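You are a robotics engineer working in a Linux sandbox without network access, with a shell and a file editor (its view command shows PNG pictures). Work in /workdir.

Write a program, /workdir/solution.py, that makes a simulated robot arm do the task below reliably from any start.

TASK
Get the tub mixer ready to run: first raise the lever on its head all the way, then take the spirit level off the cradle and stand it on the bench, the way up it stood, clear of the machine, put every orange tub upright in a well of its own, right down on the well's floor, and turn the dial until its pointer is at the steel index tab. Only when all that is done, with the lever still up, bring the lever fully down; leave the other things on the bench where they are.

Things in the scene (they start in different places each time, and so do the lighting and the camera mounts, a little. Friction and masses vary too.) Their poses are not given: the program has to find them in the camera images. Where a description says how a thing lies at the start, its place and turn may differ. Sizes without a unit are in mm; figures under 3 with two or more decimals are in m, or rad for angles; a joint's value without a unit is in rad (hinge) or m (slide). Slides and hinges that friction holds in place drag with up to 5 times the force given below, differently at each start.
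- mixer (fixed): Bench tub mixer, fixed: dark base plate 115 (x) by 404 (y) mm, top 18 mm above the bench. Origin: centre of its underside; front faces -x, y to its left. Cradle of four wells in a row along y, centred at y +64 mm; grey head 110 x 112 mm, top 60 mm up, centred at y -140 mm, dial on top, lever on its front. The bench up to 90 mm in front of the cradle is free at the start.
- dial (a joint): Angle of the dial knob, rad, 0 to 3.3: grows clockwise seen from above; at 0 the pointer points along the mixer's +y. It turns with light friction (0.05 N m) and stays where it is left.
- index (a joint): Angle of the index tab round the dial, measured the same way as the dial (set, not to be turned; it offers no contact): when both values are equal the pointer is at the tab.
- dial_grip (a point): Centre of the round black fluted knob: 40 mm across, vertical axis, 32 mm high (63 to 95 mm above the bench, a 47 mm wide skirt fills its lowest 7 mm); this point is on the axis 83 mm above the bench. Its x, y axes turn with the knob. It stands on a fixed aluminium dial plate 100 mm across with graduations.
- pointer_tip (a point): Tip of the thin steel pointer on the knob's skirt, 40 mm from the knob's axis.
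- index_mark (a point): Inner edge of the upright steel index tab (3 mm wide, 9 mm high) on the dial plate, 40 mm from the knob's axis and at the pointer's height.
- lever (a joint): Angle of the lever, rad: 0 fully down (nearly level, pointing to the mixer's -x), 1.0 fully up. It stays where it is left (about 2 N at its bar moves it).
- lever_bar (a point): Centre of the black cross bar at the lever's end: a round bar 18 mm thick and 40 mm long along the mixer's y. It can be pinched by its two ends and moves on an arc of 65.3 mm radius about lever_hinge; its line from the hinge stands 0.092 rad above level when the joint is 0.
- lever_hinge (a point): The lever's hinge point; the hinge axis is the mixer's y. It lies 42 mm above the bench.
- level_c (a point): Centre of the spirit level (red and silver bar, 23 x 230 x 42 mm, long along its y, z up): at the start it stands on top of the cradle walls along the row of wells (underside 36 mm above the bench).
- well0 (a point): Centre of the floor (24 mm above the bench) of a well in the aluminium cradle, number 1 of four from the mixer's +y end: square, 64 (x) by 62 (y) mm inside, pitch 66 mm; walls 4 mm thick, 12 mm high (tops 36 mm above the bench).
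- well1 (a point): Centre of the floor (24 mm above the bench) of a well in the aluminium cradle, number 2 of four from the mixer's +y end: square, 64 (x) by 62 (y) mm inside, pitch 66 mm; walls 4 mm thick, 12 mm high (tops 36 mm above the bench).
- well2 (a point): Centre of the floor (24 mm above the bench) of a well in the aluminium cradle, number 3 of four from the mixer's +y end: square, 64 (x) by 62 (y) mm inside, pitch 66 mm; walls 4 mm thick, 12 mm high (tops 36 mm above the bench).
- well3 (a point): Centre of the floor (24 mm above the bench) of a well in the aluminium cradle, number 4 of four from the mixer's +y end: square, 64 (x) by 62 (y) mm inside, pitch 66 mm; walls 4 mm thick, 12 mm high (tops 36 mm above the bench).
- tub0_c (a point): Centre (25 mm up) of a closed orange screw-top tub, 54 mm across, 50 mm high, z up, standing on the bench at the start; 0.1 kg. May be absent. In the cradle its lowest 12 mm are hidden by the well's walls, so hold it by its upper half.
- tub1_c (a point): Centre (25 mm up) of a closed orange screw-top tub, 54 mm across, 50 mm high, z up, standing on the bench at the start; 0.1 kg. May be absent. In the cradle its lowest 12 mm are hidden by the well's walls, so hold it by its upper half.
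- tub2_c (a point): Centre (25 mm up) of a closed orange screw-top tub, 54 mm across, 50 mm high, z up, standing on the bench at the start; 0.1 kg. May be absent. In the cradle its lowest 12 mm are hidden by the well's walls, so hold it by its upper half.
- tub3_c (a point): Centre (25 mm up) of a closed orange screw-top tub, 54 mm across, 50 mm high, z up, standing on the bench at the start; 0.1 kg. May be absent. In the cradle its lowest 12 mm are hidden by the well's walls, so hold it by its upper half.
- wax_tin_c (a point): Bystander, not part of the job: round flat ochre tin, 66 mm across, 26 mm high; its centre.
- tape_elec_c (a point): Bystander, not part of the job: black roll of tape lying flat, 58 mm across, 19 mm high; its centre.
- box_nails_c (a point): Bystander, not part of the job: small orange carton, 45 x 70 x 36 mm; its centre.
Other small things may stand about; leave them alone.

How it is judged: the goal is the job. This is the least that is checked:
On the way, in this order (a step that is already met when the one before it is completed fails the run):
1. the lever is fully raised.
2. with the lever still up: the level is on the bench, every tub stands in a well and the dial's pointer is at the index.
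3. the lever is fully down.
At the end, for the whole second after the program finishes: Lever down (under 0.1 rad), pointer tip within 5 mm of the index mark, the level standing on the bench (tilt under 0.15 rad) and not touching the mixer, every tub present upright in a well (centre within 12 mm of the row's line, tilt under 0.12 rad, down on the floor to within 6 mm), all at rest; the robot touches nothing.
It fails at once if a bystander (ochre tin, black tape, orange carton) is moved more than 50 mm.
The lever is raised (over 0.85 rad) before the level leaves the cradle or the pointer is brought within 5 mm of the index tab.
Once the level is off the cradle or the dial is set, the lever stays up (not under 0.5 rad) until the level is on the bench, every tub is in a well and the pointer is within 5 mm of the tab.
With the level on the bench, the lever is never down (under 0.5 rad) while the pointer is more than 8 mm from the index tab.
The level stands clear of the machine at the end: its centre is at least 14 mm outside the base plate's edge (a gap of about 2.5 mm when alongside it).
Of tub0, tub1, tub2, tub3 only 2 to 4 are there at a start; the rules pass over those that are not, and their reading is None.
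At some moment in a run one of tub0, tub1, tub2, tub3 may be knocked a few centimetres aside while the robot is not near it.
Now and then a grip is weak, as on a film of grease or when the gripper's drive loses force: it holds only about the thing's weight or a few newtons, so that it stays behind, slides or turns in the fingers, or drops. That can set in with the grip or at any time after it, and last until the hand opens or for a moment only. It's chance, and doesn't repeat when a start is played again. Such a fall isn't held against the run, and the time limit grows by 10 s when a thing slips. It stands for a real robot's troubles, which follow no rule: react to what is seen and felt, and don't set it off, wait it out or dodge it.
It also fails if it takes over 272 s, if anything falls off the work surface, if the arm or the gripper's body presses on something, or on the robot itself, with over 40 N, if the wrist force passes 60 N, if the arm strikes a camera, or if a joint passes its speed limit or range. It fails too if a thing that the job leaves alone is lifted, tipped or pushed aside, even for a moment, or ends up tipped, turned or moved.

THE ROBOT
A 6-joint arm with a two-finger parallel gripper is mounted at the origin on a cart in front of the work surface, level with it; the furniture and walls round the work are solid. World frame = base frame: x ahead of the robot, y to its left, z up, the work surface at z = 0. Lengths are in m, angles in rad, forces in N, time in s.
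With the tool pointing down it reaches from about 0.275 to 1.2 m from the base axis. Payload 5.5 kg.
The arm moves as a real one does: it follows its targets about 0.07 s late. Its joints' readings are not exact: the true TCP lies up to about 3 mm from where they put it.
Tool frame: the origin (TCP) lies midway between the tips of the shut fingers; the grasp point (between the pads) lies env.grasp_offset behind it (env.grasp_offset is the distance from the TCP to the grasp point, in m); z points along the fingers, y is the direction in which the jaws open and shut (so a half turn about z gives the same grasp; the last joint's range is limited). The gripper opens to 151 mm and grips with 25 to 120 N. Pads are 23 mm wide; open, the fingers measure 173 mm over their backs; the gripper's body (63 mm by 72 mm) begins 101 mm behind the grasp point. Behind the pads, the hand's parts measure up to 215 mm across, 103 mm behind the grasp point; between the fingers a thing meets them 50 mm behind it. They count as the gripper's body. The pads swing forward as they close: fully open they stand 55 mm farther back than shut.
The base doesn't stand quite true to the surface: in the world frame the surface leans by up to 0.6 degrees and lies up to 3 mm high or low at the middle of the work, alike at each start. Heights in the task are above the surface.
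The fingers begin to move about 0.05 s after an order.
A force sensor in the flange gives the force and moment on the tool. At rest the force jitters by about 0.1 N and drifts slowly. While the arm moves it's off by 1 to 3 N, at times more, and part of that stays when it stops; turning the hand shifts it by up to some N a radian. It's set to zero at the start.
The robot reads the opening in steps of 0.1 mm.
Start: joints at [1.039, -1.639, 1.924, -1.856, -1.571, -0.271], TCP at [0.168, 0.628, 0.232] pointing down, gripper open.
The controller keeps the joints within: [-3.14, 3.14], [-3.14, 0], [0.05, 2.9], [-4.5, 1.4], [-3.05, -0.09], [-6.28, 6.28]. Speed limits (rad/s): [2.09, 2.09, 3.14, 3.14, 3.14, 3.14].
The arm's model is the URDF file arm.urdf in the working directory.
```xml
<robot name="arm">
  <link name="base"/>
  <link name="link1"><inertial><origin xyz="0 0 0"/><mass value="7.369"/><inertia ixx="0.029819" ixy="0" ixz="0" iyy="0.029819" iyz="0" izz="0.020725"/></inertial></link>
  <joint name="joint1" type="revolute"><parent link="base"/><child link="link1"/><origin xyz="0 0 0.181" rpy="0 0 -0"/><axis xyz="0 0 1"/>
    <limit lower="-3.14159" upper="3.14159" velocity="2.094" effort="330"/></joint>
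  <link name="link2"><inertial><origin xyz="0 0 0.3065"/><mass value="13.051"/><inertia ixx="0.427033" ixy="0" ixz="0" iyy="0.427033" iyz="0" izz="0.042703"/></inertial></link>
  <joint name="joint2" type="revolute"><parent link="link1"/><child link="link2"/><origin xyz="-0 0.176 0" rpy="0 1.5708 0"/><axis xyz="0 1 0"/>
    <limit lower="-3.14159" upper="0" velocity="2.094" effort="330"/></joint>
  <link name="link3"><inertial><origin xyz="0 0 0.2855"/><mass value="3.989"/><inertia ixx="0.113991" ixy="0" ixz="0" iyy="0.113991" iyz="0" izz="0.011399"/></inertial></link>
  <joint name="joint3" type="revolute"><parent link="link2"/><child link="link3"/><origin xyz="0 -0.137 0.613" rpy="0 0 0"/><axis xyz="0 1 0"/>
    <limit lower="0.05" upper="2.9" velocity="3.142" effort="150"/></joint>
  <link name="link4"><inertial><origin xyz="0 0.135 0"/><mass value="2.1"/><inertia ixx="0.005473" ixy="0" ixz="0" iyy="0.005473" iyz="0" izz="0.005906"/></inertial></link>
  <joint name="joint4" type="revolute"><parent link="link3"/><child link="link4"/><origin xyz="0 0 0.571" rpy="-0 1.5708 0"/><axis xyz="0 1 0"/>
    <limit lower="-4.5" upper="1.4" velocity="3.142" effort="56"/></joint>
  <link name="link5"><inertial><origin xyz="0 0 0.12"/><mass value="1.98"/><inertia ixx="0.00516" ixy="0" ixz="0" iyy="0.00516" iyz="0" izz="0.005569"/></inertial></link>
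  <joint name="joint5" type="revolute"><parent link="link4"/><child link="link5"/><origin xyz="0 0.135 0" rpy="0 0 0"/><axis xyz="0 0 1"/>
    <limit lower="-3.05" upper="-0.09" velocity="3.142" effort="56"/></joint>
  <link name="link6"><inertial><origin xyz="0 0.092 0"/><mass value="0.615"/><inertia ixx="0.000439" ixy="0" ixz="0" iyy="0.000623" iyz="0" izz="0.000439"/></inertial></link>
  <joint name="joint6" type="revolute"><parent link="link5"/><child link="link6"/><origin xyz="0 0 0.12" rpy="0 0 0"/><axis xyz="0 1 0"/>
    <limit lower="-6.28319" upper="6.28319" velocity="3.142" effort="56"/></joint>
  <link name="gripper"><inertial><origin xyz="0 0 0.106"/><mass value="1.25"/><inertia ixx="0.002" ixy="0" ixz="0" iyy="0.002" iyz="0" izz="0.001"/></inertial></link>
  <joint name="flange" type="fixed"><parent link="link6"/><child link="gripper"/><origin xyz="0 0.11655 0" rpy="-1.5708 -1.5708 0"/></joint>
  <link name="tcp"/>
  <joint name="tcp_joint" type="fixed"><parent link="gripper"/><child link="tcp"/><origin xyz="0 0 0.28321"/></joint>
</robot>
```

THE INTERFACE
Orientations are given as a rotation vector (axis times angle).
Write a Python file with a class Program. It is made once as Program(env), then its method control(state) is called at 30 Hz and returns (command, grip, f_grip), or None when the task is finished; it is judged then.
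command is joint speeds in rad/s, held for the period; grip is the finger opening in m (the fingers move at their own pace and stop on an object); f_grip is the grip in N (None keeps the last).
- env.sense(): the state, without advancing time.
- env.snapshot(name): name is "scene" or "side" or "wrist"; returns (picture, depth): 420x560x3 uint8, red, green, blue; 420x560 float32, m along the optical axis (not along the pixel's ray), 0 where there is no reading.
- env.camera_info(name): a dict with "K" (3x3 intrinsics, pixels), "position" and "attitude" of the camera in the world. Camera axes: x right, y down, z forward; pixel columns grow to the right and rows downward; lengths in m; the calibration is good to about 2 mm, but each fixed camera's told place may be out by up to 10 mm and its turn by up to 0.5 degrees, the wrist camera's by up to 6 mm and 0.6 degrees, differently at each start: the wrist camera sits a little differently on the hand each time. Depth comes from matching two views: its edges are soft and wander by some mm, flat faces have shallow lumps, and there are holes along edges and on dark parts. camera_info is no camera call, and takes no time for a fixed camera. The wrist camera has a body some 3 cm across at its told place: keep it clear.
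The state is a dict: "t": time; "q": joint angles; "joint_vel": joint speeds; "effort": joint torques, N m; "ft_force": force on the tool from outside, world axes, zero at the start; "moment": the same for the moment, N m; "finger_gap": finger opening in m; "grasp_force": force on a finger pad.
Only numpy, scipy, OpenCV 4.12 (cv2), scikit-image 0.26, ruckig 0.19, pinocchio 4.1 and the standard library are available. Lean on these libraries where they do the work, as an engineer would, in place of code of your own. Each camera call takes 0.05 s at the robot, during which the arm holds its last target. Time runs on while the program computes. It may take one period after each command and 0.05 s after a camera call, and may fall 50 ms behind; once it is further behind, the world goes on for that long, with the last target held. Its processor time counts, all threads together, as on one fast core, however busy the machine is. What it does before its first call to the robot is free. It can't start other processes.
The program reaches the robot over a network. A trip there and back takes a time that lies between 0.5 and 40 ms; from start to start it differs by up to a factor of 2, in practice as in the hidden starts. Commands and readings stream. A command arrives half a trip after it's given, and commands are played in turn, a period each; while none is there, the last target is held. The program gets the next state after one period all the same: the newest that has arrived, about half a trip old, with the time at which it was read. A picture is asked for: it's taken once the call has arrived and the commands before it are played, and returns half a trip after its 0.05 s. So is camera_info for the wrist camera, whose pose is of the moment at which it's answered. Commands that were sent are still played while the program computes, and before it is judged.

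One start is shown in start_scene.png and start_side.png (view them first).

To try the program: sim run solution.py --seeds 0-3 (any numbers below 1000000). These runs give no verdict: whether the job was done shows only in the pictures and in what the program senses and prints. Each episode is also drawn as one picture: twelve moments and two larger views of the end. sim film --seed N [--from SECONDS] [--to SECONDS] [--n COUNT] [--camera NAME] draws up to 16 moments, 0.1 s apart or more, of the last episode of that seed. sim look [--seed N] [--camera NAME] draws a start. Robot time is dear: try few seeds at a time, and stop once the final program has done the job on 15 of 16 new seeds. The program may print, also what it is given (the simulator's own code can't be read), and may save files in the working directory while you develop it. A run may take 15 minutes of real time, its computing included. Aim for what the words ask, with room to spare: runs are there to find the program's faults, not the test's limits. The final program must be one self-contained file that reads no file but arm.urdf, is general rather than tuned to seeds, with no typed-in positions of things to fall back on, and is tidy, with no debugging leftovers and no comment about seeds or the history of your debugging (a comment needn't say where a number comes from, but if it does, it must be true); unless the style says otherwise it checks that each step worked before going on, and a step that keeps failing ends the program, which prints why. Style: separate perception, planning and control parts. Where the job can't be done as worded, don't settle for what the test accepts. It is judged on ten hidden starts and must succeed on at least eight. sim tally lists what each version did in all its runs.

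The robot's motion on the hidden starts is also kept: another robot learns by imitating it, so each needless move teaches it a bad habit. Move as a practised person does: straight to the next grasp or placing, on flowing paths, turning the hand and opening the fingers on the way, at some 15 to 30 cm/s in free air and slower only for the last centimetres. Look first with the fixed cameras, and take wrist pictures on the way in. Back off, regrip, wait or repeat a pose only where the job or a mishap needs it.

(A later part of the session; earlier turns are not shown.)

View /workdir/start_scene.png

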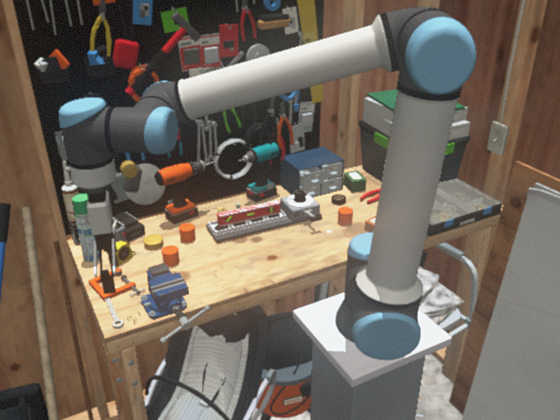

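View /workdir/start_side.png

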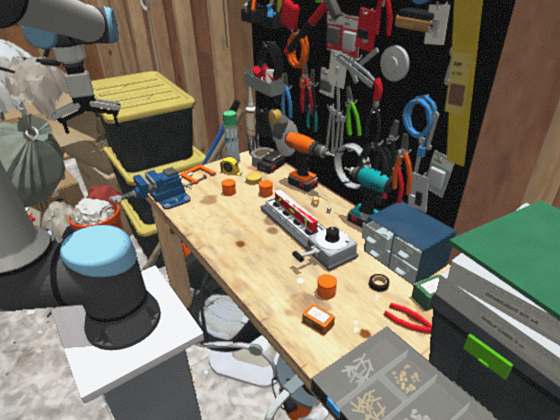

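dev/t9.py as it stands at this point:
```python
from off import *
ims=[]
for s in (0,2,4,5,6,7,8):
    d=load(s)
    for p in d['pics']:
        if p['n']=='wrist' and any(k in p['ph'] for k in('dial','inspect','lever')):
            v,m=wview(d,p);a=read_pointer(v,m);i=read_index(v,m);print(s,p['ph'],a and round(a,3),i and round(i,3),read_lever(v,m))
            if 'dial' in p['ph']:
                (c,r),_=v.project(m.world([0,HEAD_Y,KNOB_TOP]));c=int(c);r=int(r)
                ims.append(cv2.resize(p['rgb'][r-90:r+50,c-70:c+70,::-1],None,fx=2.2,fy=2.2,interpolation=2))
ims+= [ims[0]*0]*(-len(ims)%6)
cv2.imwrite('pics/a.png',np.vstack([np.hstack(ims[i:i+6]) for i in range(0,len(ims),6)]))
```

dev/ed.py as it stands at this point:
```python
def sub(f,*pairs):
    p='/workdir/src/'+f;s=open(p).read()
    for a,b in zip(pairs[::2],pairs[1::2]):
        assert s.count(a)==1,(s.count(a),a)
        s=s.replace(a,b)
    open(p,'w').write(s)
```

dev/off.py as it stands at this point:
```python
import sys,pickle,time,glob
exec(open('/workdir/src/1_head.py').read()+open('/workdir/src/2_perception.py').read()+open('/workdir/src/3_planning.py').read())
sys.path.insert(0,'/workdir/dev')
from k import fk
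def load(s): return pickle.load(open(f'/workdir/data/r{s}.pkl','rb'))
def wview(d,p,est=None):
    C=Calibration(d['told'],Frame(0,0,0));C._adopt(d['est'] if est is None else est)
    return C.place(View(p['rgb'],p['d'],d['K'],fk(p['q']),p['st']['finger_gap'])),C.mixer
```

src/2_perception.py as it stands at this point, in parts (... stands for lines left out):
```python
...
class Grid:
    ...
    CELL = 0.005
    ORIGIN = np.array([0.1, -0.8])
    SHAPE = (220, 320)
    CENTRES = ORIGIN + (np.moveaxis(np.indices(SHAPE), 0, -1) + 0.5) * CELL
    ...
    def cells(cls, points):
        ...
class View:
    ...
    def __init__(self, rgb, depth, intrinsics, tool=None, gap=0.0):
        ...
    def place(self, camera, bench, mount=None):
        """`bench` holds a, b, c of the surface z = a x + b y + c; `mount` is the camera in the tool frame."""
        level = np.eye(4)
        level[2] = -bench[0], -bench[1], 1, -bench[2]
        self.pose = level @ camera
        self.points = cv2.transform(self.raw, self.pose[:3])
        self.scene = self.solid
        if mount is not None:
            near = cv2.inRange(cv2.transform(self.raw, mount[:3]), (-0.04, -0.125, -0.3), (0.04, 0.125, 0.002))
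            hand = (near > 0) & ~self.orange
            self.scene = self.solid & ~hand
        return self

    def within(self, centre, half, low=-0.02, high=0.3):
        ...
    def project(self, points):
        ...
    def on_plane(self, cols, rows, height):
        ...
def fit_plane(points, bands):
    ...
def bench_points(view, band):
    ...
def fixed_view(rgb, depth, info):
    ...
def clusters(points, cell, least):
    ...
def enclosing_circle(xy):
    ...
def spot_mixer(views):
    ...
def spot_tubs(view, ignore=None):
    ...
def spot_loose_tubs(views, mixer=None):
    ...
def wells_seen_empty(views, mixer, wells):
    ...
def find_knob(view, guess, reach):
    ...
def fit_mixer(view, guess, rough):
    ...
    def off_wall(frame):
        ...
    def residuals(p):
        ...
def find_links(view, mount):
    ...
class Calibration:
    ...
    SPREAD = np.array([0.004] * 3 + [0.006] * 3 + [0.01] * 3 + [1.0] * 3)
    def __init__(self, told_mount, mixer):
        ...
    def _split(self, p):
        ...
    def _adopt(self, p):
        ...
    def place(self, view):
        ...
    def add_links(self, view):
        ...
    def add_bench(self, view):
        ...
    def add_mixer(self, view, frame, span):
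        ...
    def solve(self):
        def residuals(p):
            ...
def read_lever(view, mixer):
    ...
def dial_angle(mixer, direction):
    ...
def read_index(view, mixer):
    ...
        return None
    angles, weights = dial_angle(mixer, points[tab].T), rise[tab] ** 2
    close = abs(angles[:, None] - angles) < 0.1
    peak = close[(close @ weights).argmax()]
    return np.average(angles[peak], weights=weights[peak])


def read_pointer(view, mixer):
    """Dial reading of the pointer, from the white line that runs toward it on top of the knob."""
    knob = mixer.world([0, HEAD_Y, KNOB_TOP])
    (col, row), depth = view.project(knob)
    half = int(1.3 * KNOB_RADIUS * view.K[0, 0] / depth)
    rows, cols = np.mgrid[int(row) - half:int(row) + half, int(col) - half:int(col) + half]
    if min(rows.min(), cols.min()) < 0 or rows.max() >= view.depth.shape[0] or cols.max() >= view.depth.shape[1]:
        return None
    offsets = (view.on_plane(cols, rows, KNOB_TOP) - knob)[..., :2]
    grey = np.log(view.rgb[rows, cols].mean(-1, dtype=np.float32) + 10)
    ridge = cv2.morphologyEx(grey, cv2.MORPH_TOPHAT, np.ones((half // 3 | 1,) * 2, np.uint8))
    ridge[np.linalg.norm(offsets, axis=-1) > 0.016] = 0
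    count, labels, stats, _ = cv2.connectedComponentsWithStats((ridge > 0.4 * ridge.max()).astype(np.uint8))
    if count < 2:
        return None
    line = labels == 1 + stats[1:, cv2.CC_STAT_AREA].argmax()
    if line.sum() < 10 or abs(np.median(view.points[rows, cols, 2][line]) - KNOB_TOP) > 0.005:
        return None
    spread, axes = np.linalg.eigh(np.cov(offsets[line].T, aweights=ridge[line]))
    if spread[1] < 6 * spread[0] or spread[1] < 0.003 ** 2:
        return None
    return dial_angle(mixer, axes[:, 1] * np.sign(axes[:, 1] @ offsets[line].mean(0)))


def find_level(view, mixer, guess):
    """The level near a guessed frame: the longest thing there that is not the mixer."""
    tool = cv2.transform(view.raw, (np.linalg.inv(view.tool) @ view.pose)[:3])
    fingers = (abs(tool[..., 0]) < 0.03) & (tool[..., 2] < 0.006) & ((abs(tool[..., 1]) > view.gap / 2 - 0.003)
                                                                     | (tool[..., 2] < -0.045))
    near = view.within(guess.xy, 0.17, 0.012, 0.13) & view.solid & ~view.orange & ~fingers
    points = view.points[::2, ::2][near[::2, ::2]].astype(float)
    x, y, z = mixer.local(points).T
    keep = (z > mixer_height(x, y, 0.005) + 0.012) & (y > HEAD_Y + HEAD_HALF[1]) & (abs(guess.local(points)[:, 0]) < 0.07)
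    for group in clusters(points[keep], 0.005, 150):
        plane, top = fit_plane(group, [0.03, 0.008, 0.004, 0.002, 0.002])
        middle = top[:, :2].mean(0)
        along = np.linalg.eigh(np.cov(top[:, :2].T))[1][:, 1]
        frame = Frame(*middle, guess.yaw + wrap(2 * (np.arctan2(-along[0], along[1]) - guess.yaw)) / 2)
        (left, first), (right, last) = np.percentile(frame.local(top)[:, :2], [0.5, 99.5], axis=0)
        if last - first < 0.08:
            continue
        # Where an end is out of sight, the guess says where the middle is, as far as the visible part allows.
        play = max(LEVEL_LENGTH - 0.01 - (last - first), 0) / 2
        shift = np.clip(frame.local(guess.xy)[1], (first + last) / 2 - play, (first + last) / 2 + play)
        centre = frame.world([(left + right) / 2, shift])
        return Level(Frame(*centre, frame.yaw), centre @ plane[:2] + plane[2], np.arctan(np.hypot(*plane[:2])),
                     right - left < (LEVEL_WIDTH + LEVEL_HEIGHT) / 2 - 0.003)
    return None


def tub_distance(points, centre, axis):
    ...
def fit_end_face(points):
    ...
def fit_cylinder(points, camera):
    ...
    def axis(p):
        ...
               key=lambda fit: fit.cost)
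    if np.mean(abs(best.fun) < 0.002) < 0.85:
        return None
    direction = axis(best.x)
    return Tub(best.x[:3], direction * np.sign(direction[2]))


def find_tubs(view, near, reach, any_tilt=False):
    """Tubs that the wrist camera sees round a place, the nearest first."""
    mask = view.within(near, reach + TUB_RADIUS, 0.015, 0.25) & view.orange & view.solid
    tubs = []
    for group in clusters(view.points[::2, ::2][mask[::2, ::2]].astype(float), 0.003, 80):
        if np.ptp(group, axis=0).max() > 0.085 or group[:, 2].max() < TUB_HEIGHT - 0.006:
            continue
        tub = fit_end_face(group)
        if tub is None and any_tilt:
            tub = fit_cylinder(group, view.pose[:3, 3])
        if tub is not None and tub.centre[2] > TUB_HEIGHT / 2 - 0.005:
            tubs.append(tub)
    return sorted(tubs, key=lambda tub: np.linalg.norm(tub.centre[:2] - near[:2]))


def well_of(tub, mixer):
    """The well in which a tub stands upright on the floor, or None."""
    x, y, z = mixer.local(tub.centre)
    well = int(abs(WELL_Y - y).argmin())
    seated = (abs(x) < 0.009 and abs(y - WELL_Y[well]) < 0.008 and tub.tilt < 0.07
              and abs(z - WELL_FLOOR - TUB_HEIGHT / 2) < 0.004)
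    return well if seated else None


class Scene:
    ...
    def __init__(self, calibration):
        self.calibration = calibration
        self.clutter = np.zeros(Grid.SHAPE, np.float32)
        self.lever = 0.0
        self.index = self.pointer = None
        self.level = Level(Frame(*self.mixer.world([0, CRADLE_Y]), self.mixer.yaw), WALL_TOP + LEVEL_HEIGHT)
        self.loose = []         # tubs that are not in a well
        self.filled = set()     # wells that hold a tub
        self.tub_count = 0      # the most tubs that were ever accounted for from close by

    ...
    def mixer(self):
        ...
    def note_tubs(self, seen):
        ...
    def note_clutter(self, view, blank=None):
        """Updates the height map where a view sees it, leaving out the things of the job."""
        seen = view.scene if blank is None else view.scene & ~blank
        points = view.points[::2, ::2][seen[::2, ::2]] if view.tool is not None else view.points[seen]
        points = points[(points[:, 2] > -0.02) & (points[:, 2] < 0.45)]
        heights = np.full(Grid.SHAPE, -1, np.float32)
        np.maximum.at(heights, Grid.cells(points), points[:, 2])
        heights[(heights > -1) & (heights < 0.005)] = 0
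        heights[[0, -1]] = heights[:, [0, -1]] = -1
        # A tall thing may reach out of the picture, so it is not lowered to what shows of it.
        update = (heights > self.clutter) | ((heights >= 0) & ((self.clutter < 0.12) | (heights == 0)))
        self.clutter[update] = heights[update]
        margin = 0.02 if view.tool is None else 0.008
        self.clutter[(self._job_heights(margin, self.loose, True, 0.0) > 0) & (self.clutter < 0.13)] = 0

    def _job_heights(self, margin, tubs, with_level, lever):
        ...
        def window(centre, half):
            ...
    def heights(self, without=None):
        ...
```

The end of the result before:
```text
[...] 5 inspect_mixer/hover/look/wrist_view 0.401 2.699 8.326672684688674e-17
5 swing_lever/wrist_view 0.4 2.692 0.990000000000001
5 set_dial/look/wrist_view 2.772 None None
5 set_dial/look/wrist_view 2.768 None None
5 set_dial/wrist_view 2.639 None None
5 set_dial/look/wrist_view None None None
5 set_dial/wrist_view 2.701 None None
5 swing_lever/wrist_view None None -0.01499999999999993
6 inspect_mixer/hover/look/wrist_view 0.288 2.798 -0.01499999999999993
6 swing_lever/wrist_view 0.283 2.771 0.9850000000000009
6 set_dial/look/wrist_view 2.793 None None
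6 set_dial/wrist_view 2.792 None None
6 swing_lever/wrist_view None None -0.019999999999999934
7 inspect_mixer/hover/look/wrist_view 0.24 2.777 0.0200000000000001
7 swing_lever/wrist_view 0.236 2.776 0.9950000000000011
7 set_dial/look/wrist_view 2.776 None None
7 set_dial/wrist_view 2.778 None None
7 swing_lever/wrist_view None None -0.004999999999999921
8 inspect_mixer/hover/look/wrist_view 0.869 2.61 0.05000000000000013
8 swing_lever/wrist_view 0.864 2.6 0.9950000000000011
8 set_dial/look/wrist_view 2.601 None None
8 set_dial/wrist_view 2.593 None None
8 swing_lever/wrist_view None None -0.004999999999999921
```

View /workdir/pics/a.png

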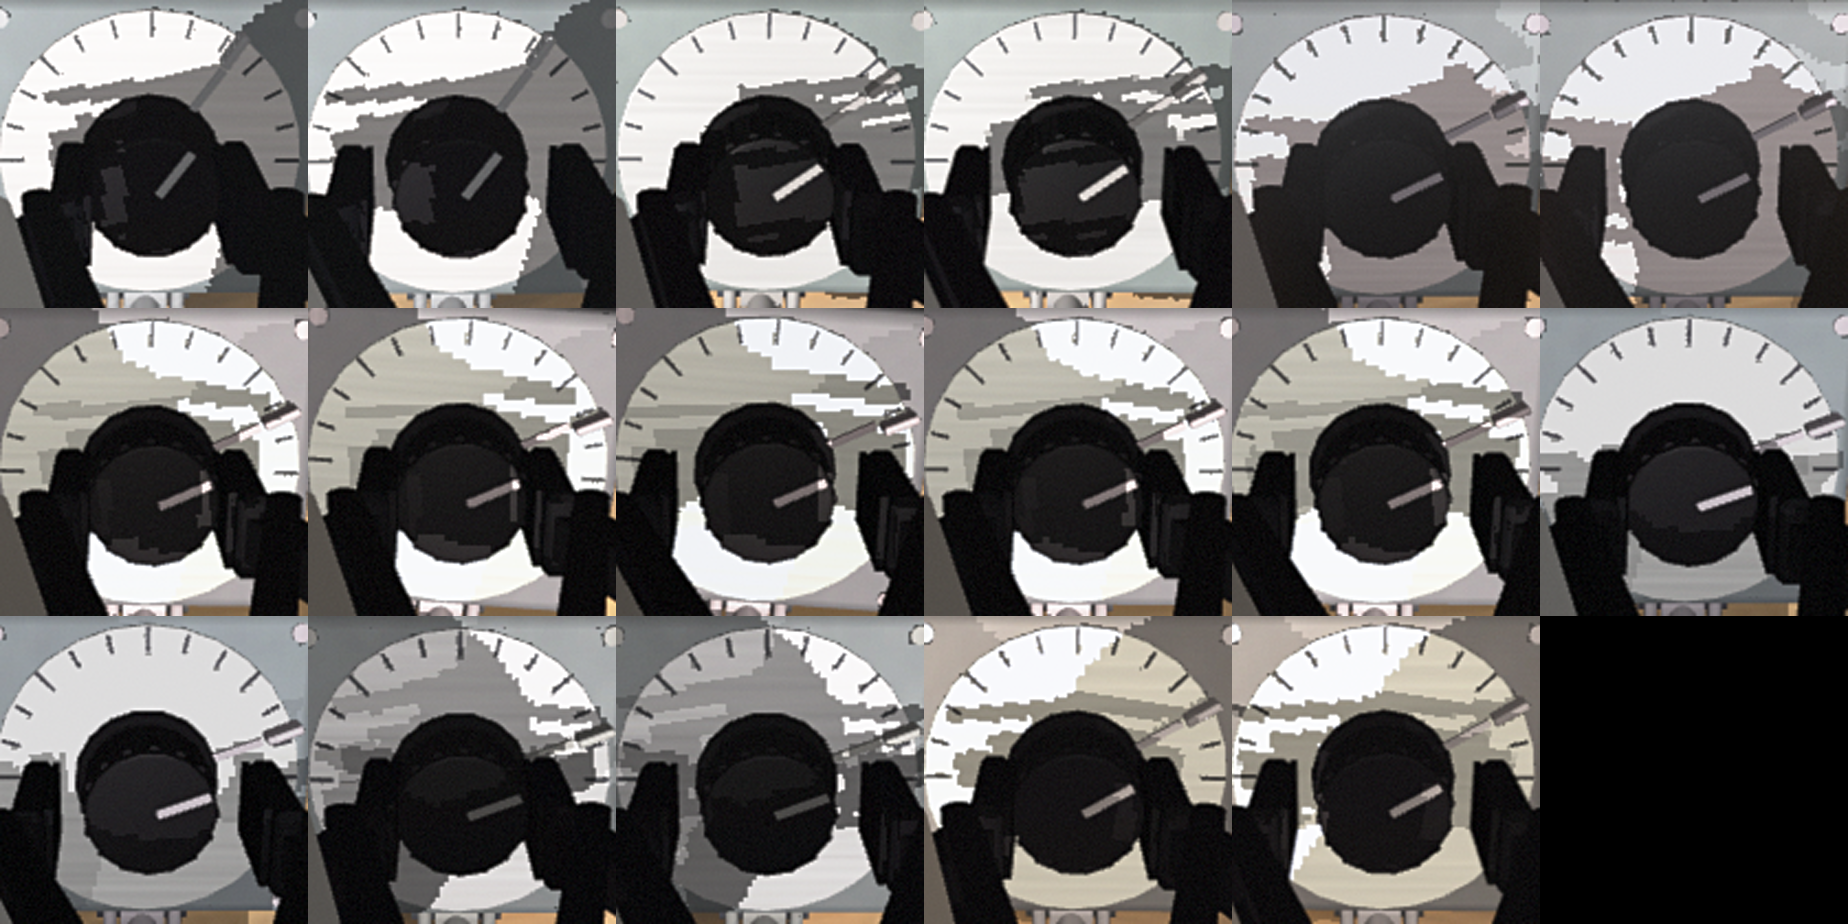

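```bash
cd /workdir/dev; cat >> ed.py <<'E'
def between(f,a,b,new):
    p='/workdir/src/'+f;s=open(p).read()
    i=s.index(a);j=s.index(b,i) if b else len(s)
    open(p,'w').write(s[:i]+new+s[j:])
E
python - <<'E'
from ed import *
between('2_perception.py','def read_pointer','def find_level','''def read_pointer(view, mixer):
    """Dial reading of the pointer, from the white line that runs toward it on top of the knob."""
    knob = mixer.world([0, HEAD_Y, KNOB_TOP])
    along, aside = np.arange(0.002, 0.0151, 0.001), np.arange(-16, 17) * 0.00025
    grey = np.log(cv2.cvtColor(view.rgb, cv2.COLOR_RGB2GRAY).astype(np.float32) + 10)

    def strips(angles, image):
        """Samples of an image on strips that run out from the knob's axis: (angle, along, aside)."""
        out, side = heading(angles).T[:, None, None], heading(angles + np.pi / 2).T[:, None, None]
        xy = knob[:2] + out * along[:, None, None] + side * aside[:, None]
        pixels = view.project(np.c_[xy.reshape(-1, 2), np.full(xy.size // 2, KNOB_TOP)])[0].astype(np.float32)
        return cv2.remap(image, pixels.reshape(-1, len(aside), 2), None, cv2.INTER_LINEAR).reshape(xy.shape[:3])

    angles = np.arange(0, 2 * np.pi, 0.1)
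    samples = strips(angles, grey)
    ridge = samples[..., 10:-10] - np.maximum(samples[..., :-20], samples[..., 20:])
    contrast = np.percentile(ridge, 25, axis=1).max(1)
    angle = angles[[contrast.argmax()]]
    heights = strips(angle, np.ascontiguousarray(view.points[..., 2]))
    if contrast.max() < 0.2 or abs(np.median(heights) - KNOB_TOP) > 0.005:
        return None
    # Each cross-section is judged by itself, as patches of light and shadow fall across the line.
    strip = strips(angle, grey)[0]
    weights = np.maximum(strip - (0.6 * strip.max(1) + 0.4 * np.percentile(strip, 30, axis=1))[:, None], 0) + 1e-9
    middles = weights @ aside / weights.sum(1)
    first, second = np.triu_indices(len(along), 4)
    slope = np.median((middles[second] - middles[first]) / (along[second] - along[first]))
    return dial_angle(mixer, heading(angle[0] + np.arctan(slope)))


''')
between('2_perception.py','def find_tubs','def well_of','''def tub_shows(view, tub):
    """Whether the picture is orange, at the right depth, wherever such a tub would not be hidden."""
    turns, steps = np.meshgrid(np.arange(0, 2 * np.pi, 0.25), np.linspace(-0.8, 0.8, 5))
    ring = np.c_[heading(turns.ravel()).T, np.zeros(turns.size)]
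    steps = steps.reshape(-1, 1)
    ends = [(ring * abs(steps) * TUB_RADIUS + side * UP * TUB_HEIGHT / 2, np.tile(side * UP, (len(ring), 1))) for side in (1, -1)]
    surface, normals = map(np.concatenate, zip((ring * TUB_RADIUS + steps * UP * TUB_HEIGHT / 2, ring), *ends))
    basis = Rotation.align_vectors([tub.axis], [UP])[0].as_matrix()
    sight = view.pose[:3, 3] - tub.centre
    facing = normals @ basis.T @ sight > 0.4 * np.linalg.norm(sight)
    pixels, depth = view.project(tub.centre + surface[facing] @ basis.T)
    cols, rows = np.round(pixels).astype(int).T
    if min(cols.min(), rows.min()) < 0 or rows.max() >= view.depth.shape[0] or cols.max() >= view.depth.shape[1]:
        return False
    behind = view.depth[rows, cols] - depth
    matches = view.orange[rows, cols] & (abs(behind) < 0.006)
    return matches.mean() > 0.4 and (~matches & (behind > -0.006)).mean() < 0.1


def find_tubs(view, near, reach, any_tilt=False, highest=0.1):
    """Tubs that the wrist camera sees round a place, the nearest first."""
    mask = view.within(near, reach + 3 * TUB_RADIUS, 0.015, highest + 0.05) & view.orange & view.solid
    tubs = []
    for group in clusters(view.points[::2, ::2][mask[::2, ::2]].astype(float), 0.003, 80):
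        if (np.ptp(group, axis=0).max() > 0.085 or group[:, 2].max() < TUB_HEIGHT - 0.006
                or np.linalg.norm(group[:, :2].mean(0) - near[:2]) > reach):
            continue
        tub = fit_end_face(group)
        if any_tilt and (tub is None or not tub_shows(view, tub)):
            tub = fit_cylinder(group, view.pose[:3, 3])
        if tub is not None and tub.half_height - 0.005 < tub.centre[2] < highest and tub_shows(view, tub):
            tubs.append(tub)
    return sorted(tubs, key=lambda tub: np.linalg.norm(tub.centre[:2] - near[:2]))


''')
sub('2_perception.py','''            hand = (near > 0) & ~self.orange
            self.scene = self.solid & ~hand
''','''            self.scene = self.solid & (cv2.dilate(near, np.ones((7, 7), np.uint8)) == 0)
''',
"(points[:, 2] < 0.45)]","(points[:, 2] < 0.8)]",
'''        heights[(heights > -1) & (heights < 0.005)] = 0
''','''        neighbours = np.ones((5, 5), np.uint8)
        neighbours[2, 2] = 0
        heights = np.minimum(heights, cv2.dilate(heights, neighbours))      # drops lone specks
        heights[(heights > -1) & (heights < 0.005)] = 0
        self.bare |= heights == 0
''',
'''        self.lever = 0.0
''','''        self.bare = np.zeros(Grid.SHAPE, bool)      # where the bench's own surface has been seen
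        self.lever = 0.0
''')
E
cd ..; python dev/t9.py | grep -v "None None -0"; cat > dev/t10.py <<'E'
from off import *
for s in (0,2,3,4,5,6,7,8):
    d=load(s)
    for p in d['pics']:
        if p['n']=='wrist':
            v,m=wview(d,p);t=time.process_time();T=find_tubs(v,m.xy,0.7,True,0.14);t=time.process_time()-t
            print(s,p['ph'][:28],round(t,2),[((m.local(t.centre)*1000).round().astype(int).tolist(),float(round(t.tilt,2))) for t in T])
E
python dev/t10.py
```

```text
0 inspect_mixer/hover/look/wrist_view 0.509 2.194 0.0200000000000001
0 swing_lever/wrist_view 0.507 2.171 0.970000000000001
0 set_dial/look/wrist_view 2.192 None None
0 set_dial/wrist_view 2.193 None None
2 inspect_mixer/hover/look/wrist_view 0.801 2.494 0.035000000000000114
2 swing_lever/wrist_view 0.802 2.481 0.9950000000000011
2 set_dial/look/wrist_view 2.499 None None
2 set_dial/wrist_view 2.496 None None
4 inspect_mixer/hover/look/wrist_view 0.622 2.666 8.326672684688674e-17
4 swing_lever/wrist_view 0.627 2.656 0.9850000000000009
4 set_dial/look/wrist_view 2.667 None None
4 set_dial/wrist_view 2.67 None None
5 inspect_mixer/hover/look/wrist_view 0.392 2.699 8.326672684688674e-17
5 swing_lever/wrist_view 0.407 2.692 0.990000000000001
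5 set_dial/look/wrist_view 2.709 None None
5 set_dial/look/wrist_view 2.643 None None
5 set_dial/wrist_view 2.641 None None
5 set_dial/look/wrist_view 2.698 None None
5 set_dial/wrist_view 2.697 None None
6 inspect_mixer/hover/look/wrist_view 0.272 2.798 -0.01499999999999993
6 swing_lever/wrist_view 0.28 2.771 0.9850000000000009
6 set_dial/look/wrist_view 2.79 None None
6 set_dial/wrist_view 2.791 None None
7 inspect_mixer/hover/look/wrist_view 0.239 2.777 0.0200000000000001
7 swing_lever/wrist_view 0.238 2.776 0.9950000000000011
7 set_dial/look/wrist_view 2.779 None None
7 set_dial/wrist_view 2.78 None None
8 inspect_mixer/hover/look/wrist_view 0.859 2.61 0.05000000000000013
8 swing_lever/wrist_view 0.867 2.6 0.9950000000000011
8 set_dial/look/wrist_view 2.6 None None
8 set_dial/wrist_view 2.603 None None
0 survey/wrist_view 0.0 []
0 inspect_mixer/hover/look/wri 0.11 [([-152, 147, 24], 0.0), ([-18, -276, 25], 0.01), ([-246, 198, 24], 0.01)]
0 swing_lever/wrist_view 0.0 [([-17, -275, 25], 0.01)]
0 move_level/hover/look/wrist_ 0.07 [([-149, 145, 25], 0.01)]
0 move_level/look/wrist_view 0.07 [([-149, 146, 26], 0.01)]
0 move_level/wrist_view 0.07 [([-149, 145, 25], 0.0)]
0 load_tubs/load_tub/close_in_ 0.06 [([-150, 145, 25], 0.01), ([-244, 194, 25], 0.0), ([-196, 345, 24], 0.0)]
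0 load_tubs/load_tub/set_tub_d 0.07 [([1, 163, 83], 0.01)]
0 load_tubs/load_tub/wrist_vie 0.0 [([-1, 163, 50], 0.0)]
0 load_tubs/load_tub/close_in_ 0.14 [([-244, 195, 25], 0.01)]
0 load_tubs/load_tub/set_tub_d 0.07 [([0, 97, 83], 0.0), ([0, 163, 50], 0.0)]
0 load_tubs/load_tub/wrist_vie 0.07 [([0, 98, 50], 0.0), ([-1, 163, 50], 0.0)]
0 load_tubs/load_tub/close_in_ 0.01 [([-2, 162, 50], 0.02), ([-195, 345, 25], 0.01)]
0 load_tubs/load_tub/set_tub_d 0.07 [([1, 32, 83], 0.01), ([0, 97, 50], 0.01)]
0 load_tubs/load_tub/wrist_vie 0.07 [([-1, 31, 50], 0.01), ([0, 97, 50], 0.0)]
0 load_tubs/load_tub/close_in_ 0.0 [([-17, -276, 25], 0.01)]
0 load_tubs/load_tub/set_tub_d 0.07 [([0, 30, 50], 0.0), ([0, -35, 83], 0.0)]
0 load_tubs/load_tub/wrist_vie 0.07 [([-1, 31, 49], 0.0), ([0, -35, 50], 0.01)]
0 set_dial/look/wrist_view 0.07 [([0, 29, 49], 0.01), ([1, -36, 49], 0.0)]
0 set_dial/wrist_view 0.12 [([0, 31, 49], 0.0), ([-2, -34, 49], 0.01)]
0 swing_lever/wrist_view 0.14 []
2 survey/wrist_view 0.07 []
2 inspect_mixer/hover/look/wri 0.07 [([-164, 276, 24], 0.02), ([-128, -315, 25], 0.01), ([-305, 177, 24], 0.03)]
2 swing_lever/wrist_view 0.12 [([-130, -316, 25], 0.0)]
2 move_level/hover/look/wrist_ 0.07 []
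2 move_level/look/wrist_view 0.07 []
2 move_level/wrist_view 0.0 []
2 load_tubs/load_tub/close_in_ 0.06 [([-31, 288, 25], 0.01), ([-165, 276, 25], 0.01), ([-304, 176, 25], 0.02)]
2 load_tubs/load_tub/set_tub_d 0.0 [([0, 30, 83], 0.0)]
2 load_tubs/load_tub/wrist_vie 0.0 [([0, 32, 50], 0.0)]
2 load_tubs/load_tub/close_in_ 0.07 [([-31, 291, 26], 0.01)]
2 load_tubs/load_tub/set_tub_d 0.07 [([0, 33, 50], 0.01), ([1, 97, 83], 0.01)]
2 load_tubs/load_tub/wrist_vie 0.13 [([1, 29, 50], 0.0), ([-1, 97, 50], 0.01)]
2 load_tubs/load_tub/close_in_ 0.0 [([-303, 174, 24], 0.01)]
2 load_tubs/load_tub/set_tub_d 0.01 [([0, 97, 50], 0.0), ([0, 163, 83], 0.01)]
2 load_tubs/load_tub/wrist_vie 0.06 [([0, 94, 50], 0.0), ([0, 163, 50], 0.01)]
2 load_tubs/load_tub/close_in_ 0.0 [([-127, -314, 25], 0.01)]
2 load_tubs/load_tub/set_tub_d 0.07 [([1, 31, 50], 0.0), ([0, -35, 83], 0.0)]
2 load_tubs/load_tub/wrist_vie 0.07 [([0, 31, 50], 0.0), ([0, -34, 50], 0.01)]
2 set_dial/look/wrist_view 0.12 [([2, 30, 49], 0.01), ([-1, -34, 49], 0.01)]
2 set_dial/wrist_view 0.12 [([1, 31, 49], 0.01), ([-2, -34, 49], 0.01)]
2 swing_lever/wrist_view 0.14 []
3 survey/wrist_view 0.07 []
3 inspect_mixer/hover/look/wri 0.06 [([-158, -237, 25], 0.01)]
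3 swing_lever/wrist_view 0.0 []
3 move_level/hover/look/wrist_ 0.0 []
3 move_level/look/wrist_view 0.0 []
3 move_level/wrist_view 0.0 []
3 load_tubs/load_tub/close_in_ 0.07 [([-17, 275, 25], 0.01), ([-42, 370, 25], 0.01)]
3 load_tubs/load_tub/set_tub_d 0.08 [([1, -36, 83], 0.01)]
3 load_tubs/load_tub/wrist_vie 0.01 [([-1, -34, 49], 0.01)]
4 survey/wrist_view 0.0 []
4 inspect_mixer/hover/look/wri 0.13 [([-113, 160, 24], 0.02)]
4 swing_lever/wrist_view 0.0 []
4 move_level/hover/look/wrist_ 0.07 [([-111, 159, 25], 0.0)]
4 move_level/look/wrist_view 0.07 [([-111, 158, 26], 0.0)]
4 move_level/wrist_view 0.0 [([-113, 158, 24], 0.01)]
4 load_tubs/load_tub/close_in_ 0.01 [([-112, 159, 25], 0.01), ([-121, 266, 25], 0.0)]
4 load_tubs/load_tub/set_tub_d 0.07 [([0, 96, 83], 0.01)]
4 load_tubs/load_tub/wrist_vie 0.0 [([1, 98, 50], 0.0)]
4 load_tubs/load_tub/close_in_ 0.0 [([-120, 266, 25], 0.01)]
4 load_tubs/load_tub/set_tub_d 0.01 [([2, 100, 50], 0.01), ([0, 163, 83], 0.01)]
4 load_tubs/load_tub/wrist_vie 0.08 [([0, 164, 50], 0.01)]
4 load_tubs/load_tub/close_in_ 0.0 [([-70, -387, 25], 0.0)]
4 load_tubs/load_tub/set_tub_d 0.07 [([0, -35, 83], 0.01)]
4 load_tubs/load_tub/wrist_vie 0.07 [([0, -36, 49], 0.01)]
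4 set_dial/look/wrist_view 0.07 [([1, -36, 49], 0.01)]
4 set_dial/wrist_view 0.08 [([0, -36, 49], 0.01)]
4 swing_lever/wrist_view 0.07 []
5 survey/wrist_view 0.07 []
5 inspect_mixer/hover/look/wri 0.0 [([-126, 259, 24], 0.0)]
5 swing_lever/wrist_view 0.0 []
5 move_level/hover/look/wrist_ 0.0 []
5 move_level/look/wrist_view 0.0 []
5 move_level/wrist_view 0.0 []
5 load_tubs/load_tub/close_in_ 0.06 [([-18, 287, 25], 0.01)]
5 load_tubs/load_tub/set_tub_d 0.0 [([1, 96, 83], 0.01)]
5 load_tubs/load_tub/wrist_vie 0.0 [([0, 98, 49], 0.01)]
5 load_tubs/load_tub/close_in_ 0.06 []
5 load_tubs/load_tub/set_tub_d 0.07 [([-1, 96, 49], 0.01), ([0, 162, 83], 0.01)]
5 load_tubs/load_tub/wrist_vie 0.07 [([0, 164, 49], 0.01)]
5 load_tubs/load_tub/close_in_ 0.0 [([2, -476, 26], 0.0)]
5 load_tubs/load_tub/set_tub_d 0.13 [([1, -38, 83], 0.01)]
5 load_tubs/load_tub/wrist_vie 0.07 [([0, -34, 49], 0.0)]
5 set_dial/look/wrist_view 0.14 [([-1, -34, 49], 0.01)]
5 set_dial/look/wrist_view 0.07 [([0, -36, 49], 0.01)]
5 set_dial/wrist_view 0.07 [([1, -35, 49], 0.01)]
5 set_dial/look/wrist_view 0.13 [([-1, -35, 49], 0.01)]
5 set_dial/wrist_view 0.07 [([0, -35, 49], 0.01)]
5 swing_lever/wrist_view 0.07 []
6 survey/wrist_view 0.06 []
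6 inspect_mixer/hover/look/wri 0.13 [([-129, 230, 24], 0.01)]
6 swing_lever/wrist_view 0.06 []
6 move_level/hover/look/wrist_ 0.07 []
6 move_level/look/wrist_view 0.07 []
6 move_level/hover/look/wrist_ 0.07 []
6 move_level/look/wrist_view 0.06 []
6 move_level/wrist_view 0.0 []
6 load_tubs/load_tub/close_in_ 0.01 [([-130, 231, 25], 0.01), ([-193, 287, 25], 0.01)]
6 load_tubs/load_tub/set_tub_d 0.0 [([1, 97, 83], 0.01)]
6 load_tubs/load_tub/wrist_vie 0.0 [([-1, 98, 49], 0.01)]
6 load_tubs/load_tub/close_in_ 0.01 [([-1, 97, 49], 0.02), ([-193, 288, 25], 0.0)]
6 load_tubs/load_tub/set_tub_d 0.07 [([-1, 95, 50], 0.0), ([1, 163, 83], 0.0)]
6 load_tubs/load_tub/wrist_vie 0.07 [([-1, 95, 50], 0.01), ([0, 163, 49], 0.01)]
6 load_tubs/load_tub/close_in_ 0.0 [([-26, -350, 25], 0.01)]
6 load_tubs/load_tub/close_in_ 0.0 [([-25, -349, 25], 0.01)]
6 load_tubs/load_tub/set_tub_d 0.07 [([1, -36, 83], 0.01)]
6 load_tubs/load_tub/wrist_vie 0.07 [([0, -34, 49], 0.01)]
6 set_dial/look/wrist_view 0.14 [([-2, -35, 49], 0.0)]
6 set_dial/wrist_view 0.13 [([-2, -34, 49], 0.01)]
6 swing_lever/wrist_view 0.07 []
7 survey/wrist_view 0.0 []
7 inspect_mixer/hover/look/wri 0.07 [([-134, -224, 25], 0.01)]
7 swing_lever/wrist_view 0.0 []
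7 move_level/hover/look/wrist_ 0.0 []
7 move_level/look/wrist_view 0.0 []
7 move_level/wrist_view 0.0 []
7 load_tubs/load_tub/close_in_ 0.08 [([-53, 279, 25], 0.01), ([-279, 352, 25], 0.01)]
7 load_tubs/load_tub/set_tub_d 0.0 [([1, 32, 83], 0.01)]
7 load_tubs/load_tub/wrist_vie 0.0 [([0, 30, 50], 0.01)]
7 load_tubs/load_tub/close_in_ 0.0 [([-135, -224, 25], 0.01)]
7 load_tubs/load_tub/set_tub_d 0.01 [([0, 30, 50], 0.0), ([0, -34, 83], 0.0)]
7 load_tubs/load_tub/wrist_vie 0.01 [([-1, 30, 49], 0.0), ([0, -36, 50], 0.0)]
7 load_tubs/load_tub/close_in_ 0.07 [([-148, 414, 25], 0.0), ([-281, 350, 25], 0.01)]
7 load_tubs/load_tub/set_tub_d 0.01 [([0, 31, 50], 0.0), ([0, 98, 83], 0.0)]
7 load_tubs/load_tub/wrist_vie 0.07 [([0, 96, 50], 0.01)]
7 load_tubs/load_tub/close_in_ 0.07 [([-280, 352, 24], 0.01)]
7 load_tubs/load_tub/set_tub_d 0.01 [([1, 97, 50], 0.01), ([0, 164, 83], 0.0)]
7 load_tubs/load_tub/wrist_vie 0.07 [([0, 94, 50], 0.03), ([0, 162, 50], 0.0)]
7 set_dial/look/wrist_view 0.07 [([-3, 26, 49], 0.01), ([0, -37, 49], 0.0)]
7 set_dial/wrist_view 0.13 [([-3, 26, 50], 0.01), ([-2, -36, 50], 0.0)]
7 swing_lever/wrist_view 0.14 []
8 survey/wrist_view 0.11 [([-139, 171, 25], 0.02)]
8 inspect_mixer/hover/look/wri 0.06 [([-141, 178, 24], 0.0)]
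8 swing_lever/wrist_view 0.0 []
8 move_level/hover/look/wrist_ 0.0 [([-139, 175, 25], 0.01)]
8 move_level/look/wrist_view 0.0 [([-140, 175, 26], 0.0)]
8 move_level/wrist_view 0.0 [([-140, 175, 25], 0.0)]
8 load_tubs/load_tub/close_in_ 0.06 [([-141, 175, 25], 0.01), ([22, 276, 24], 0.01), ([-74, 344, 24], 0.01)]
8 load_tubs/load_tub/set_tub_d 0.0 [([0, 32, 77], 0.01)]
8 load_tubs/load_tub/wrist_vie 0.0 [([0, 31, 49], 0.0)]
8 load_tubs/load_tub/close_in_ 0.06 [([21, 278, 26], 0.01)]
8 load_tubs/load_tub/set_tub_d 0.01 [([0, 31, 50], 0.0), ([0, 96, 83], 0.01)]
8 load_tubs/load_tub/wrist_vie 0.07 [([0, 97, 49], 0.01)]
8 load_tubs/load_tub/close_in_ 0.0 [([-58, 411, 25], 0.0)]
8 load_tubs/load_tub/set_tub_d 0.07 [([-1, 97, 50], 0.01), ([0, 163, 83], 0.0)]
8 load_tubs/load_tub/wrist_vie 0.07 [([0, 95, 50], 0.01), ([0, 164, 50], 0.0)]
8 load_tubs/load_tub/close_in_ 0.0 [([-199, -412, 25], 0.01)]
8 load_tubs/load_tub/set_tub_d 0.08 [([0, 30, 50], 0.0), ([1, -36, 83], 0.0)]
8 load_tubs/load_tub/wrist_vie 0.08 [([0, 30, 49], 0.0), ([0, -35, 50], 0.01)]
8 set_dial/look/wrist_view 0.07 [([1, 29, 49], 0.01), ([1, -35, 49], 0.01)]
8 set_dial/wrist_view 0.07 [([1, 30, 49], 0.01), ([0, -36, 49], 0.0)]
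8 swing_lever/wrist_view 0.13 []
```

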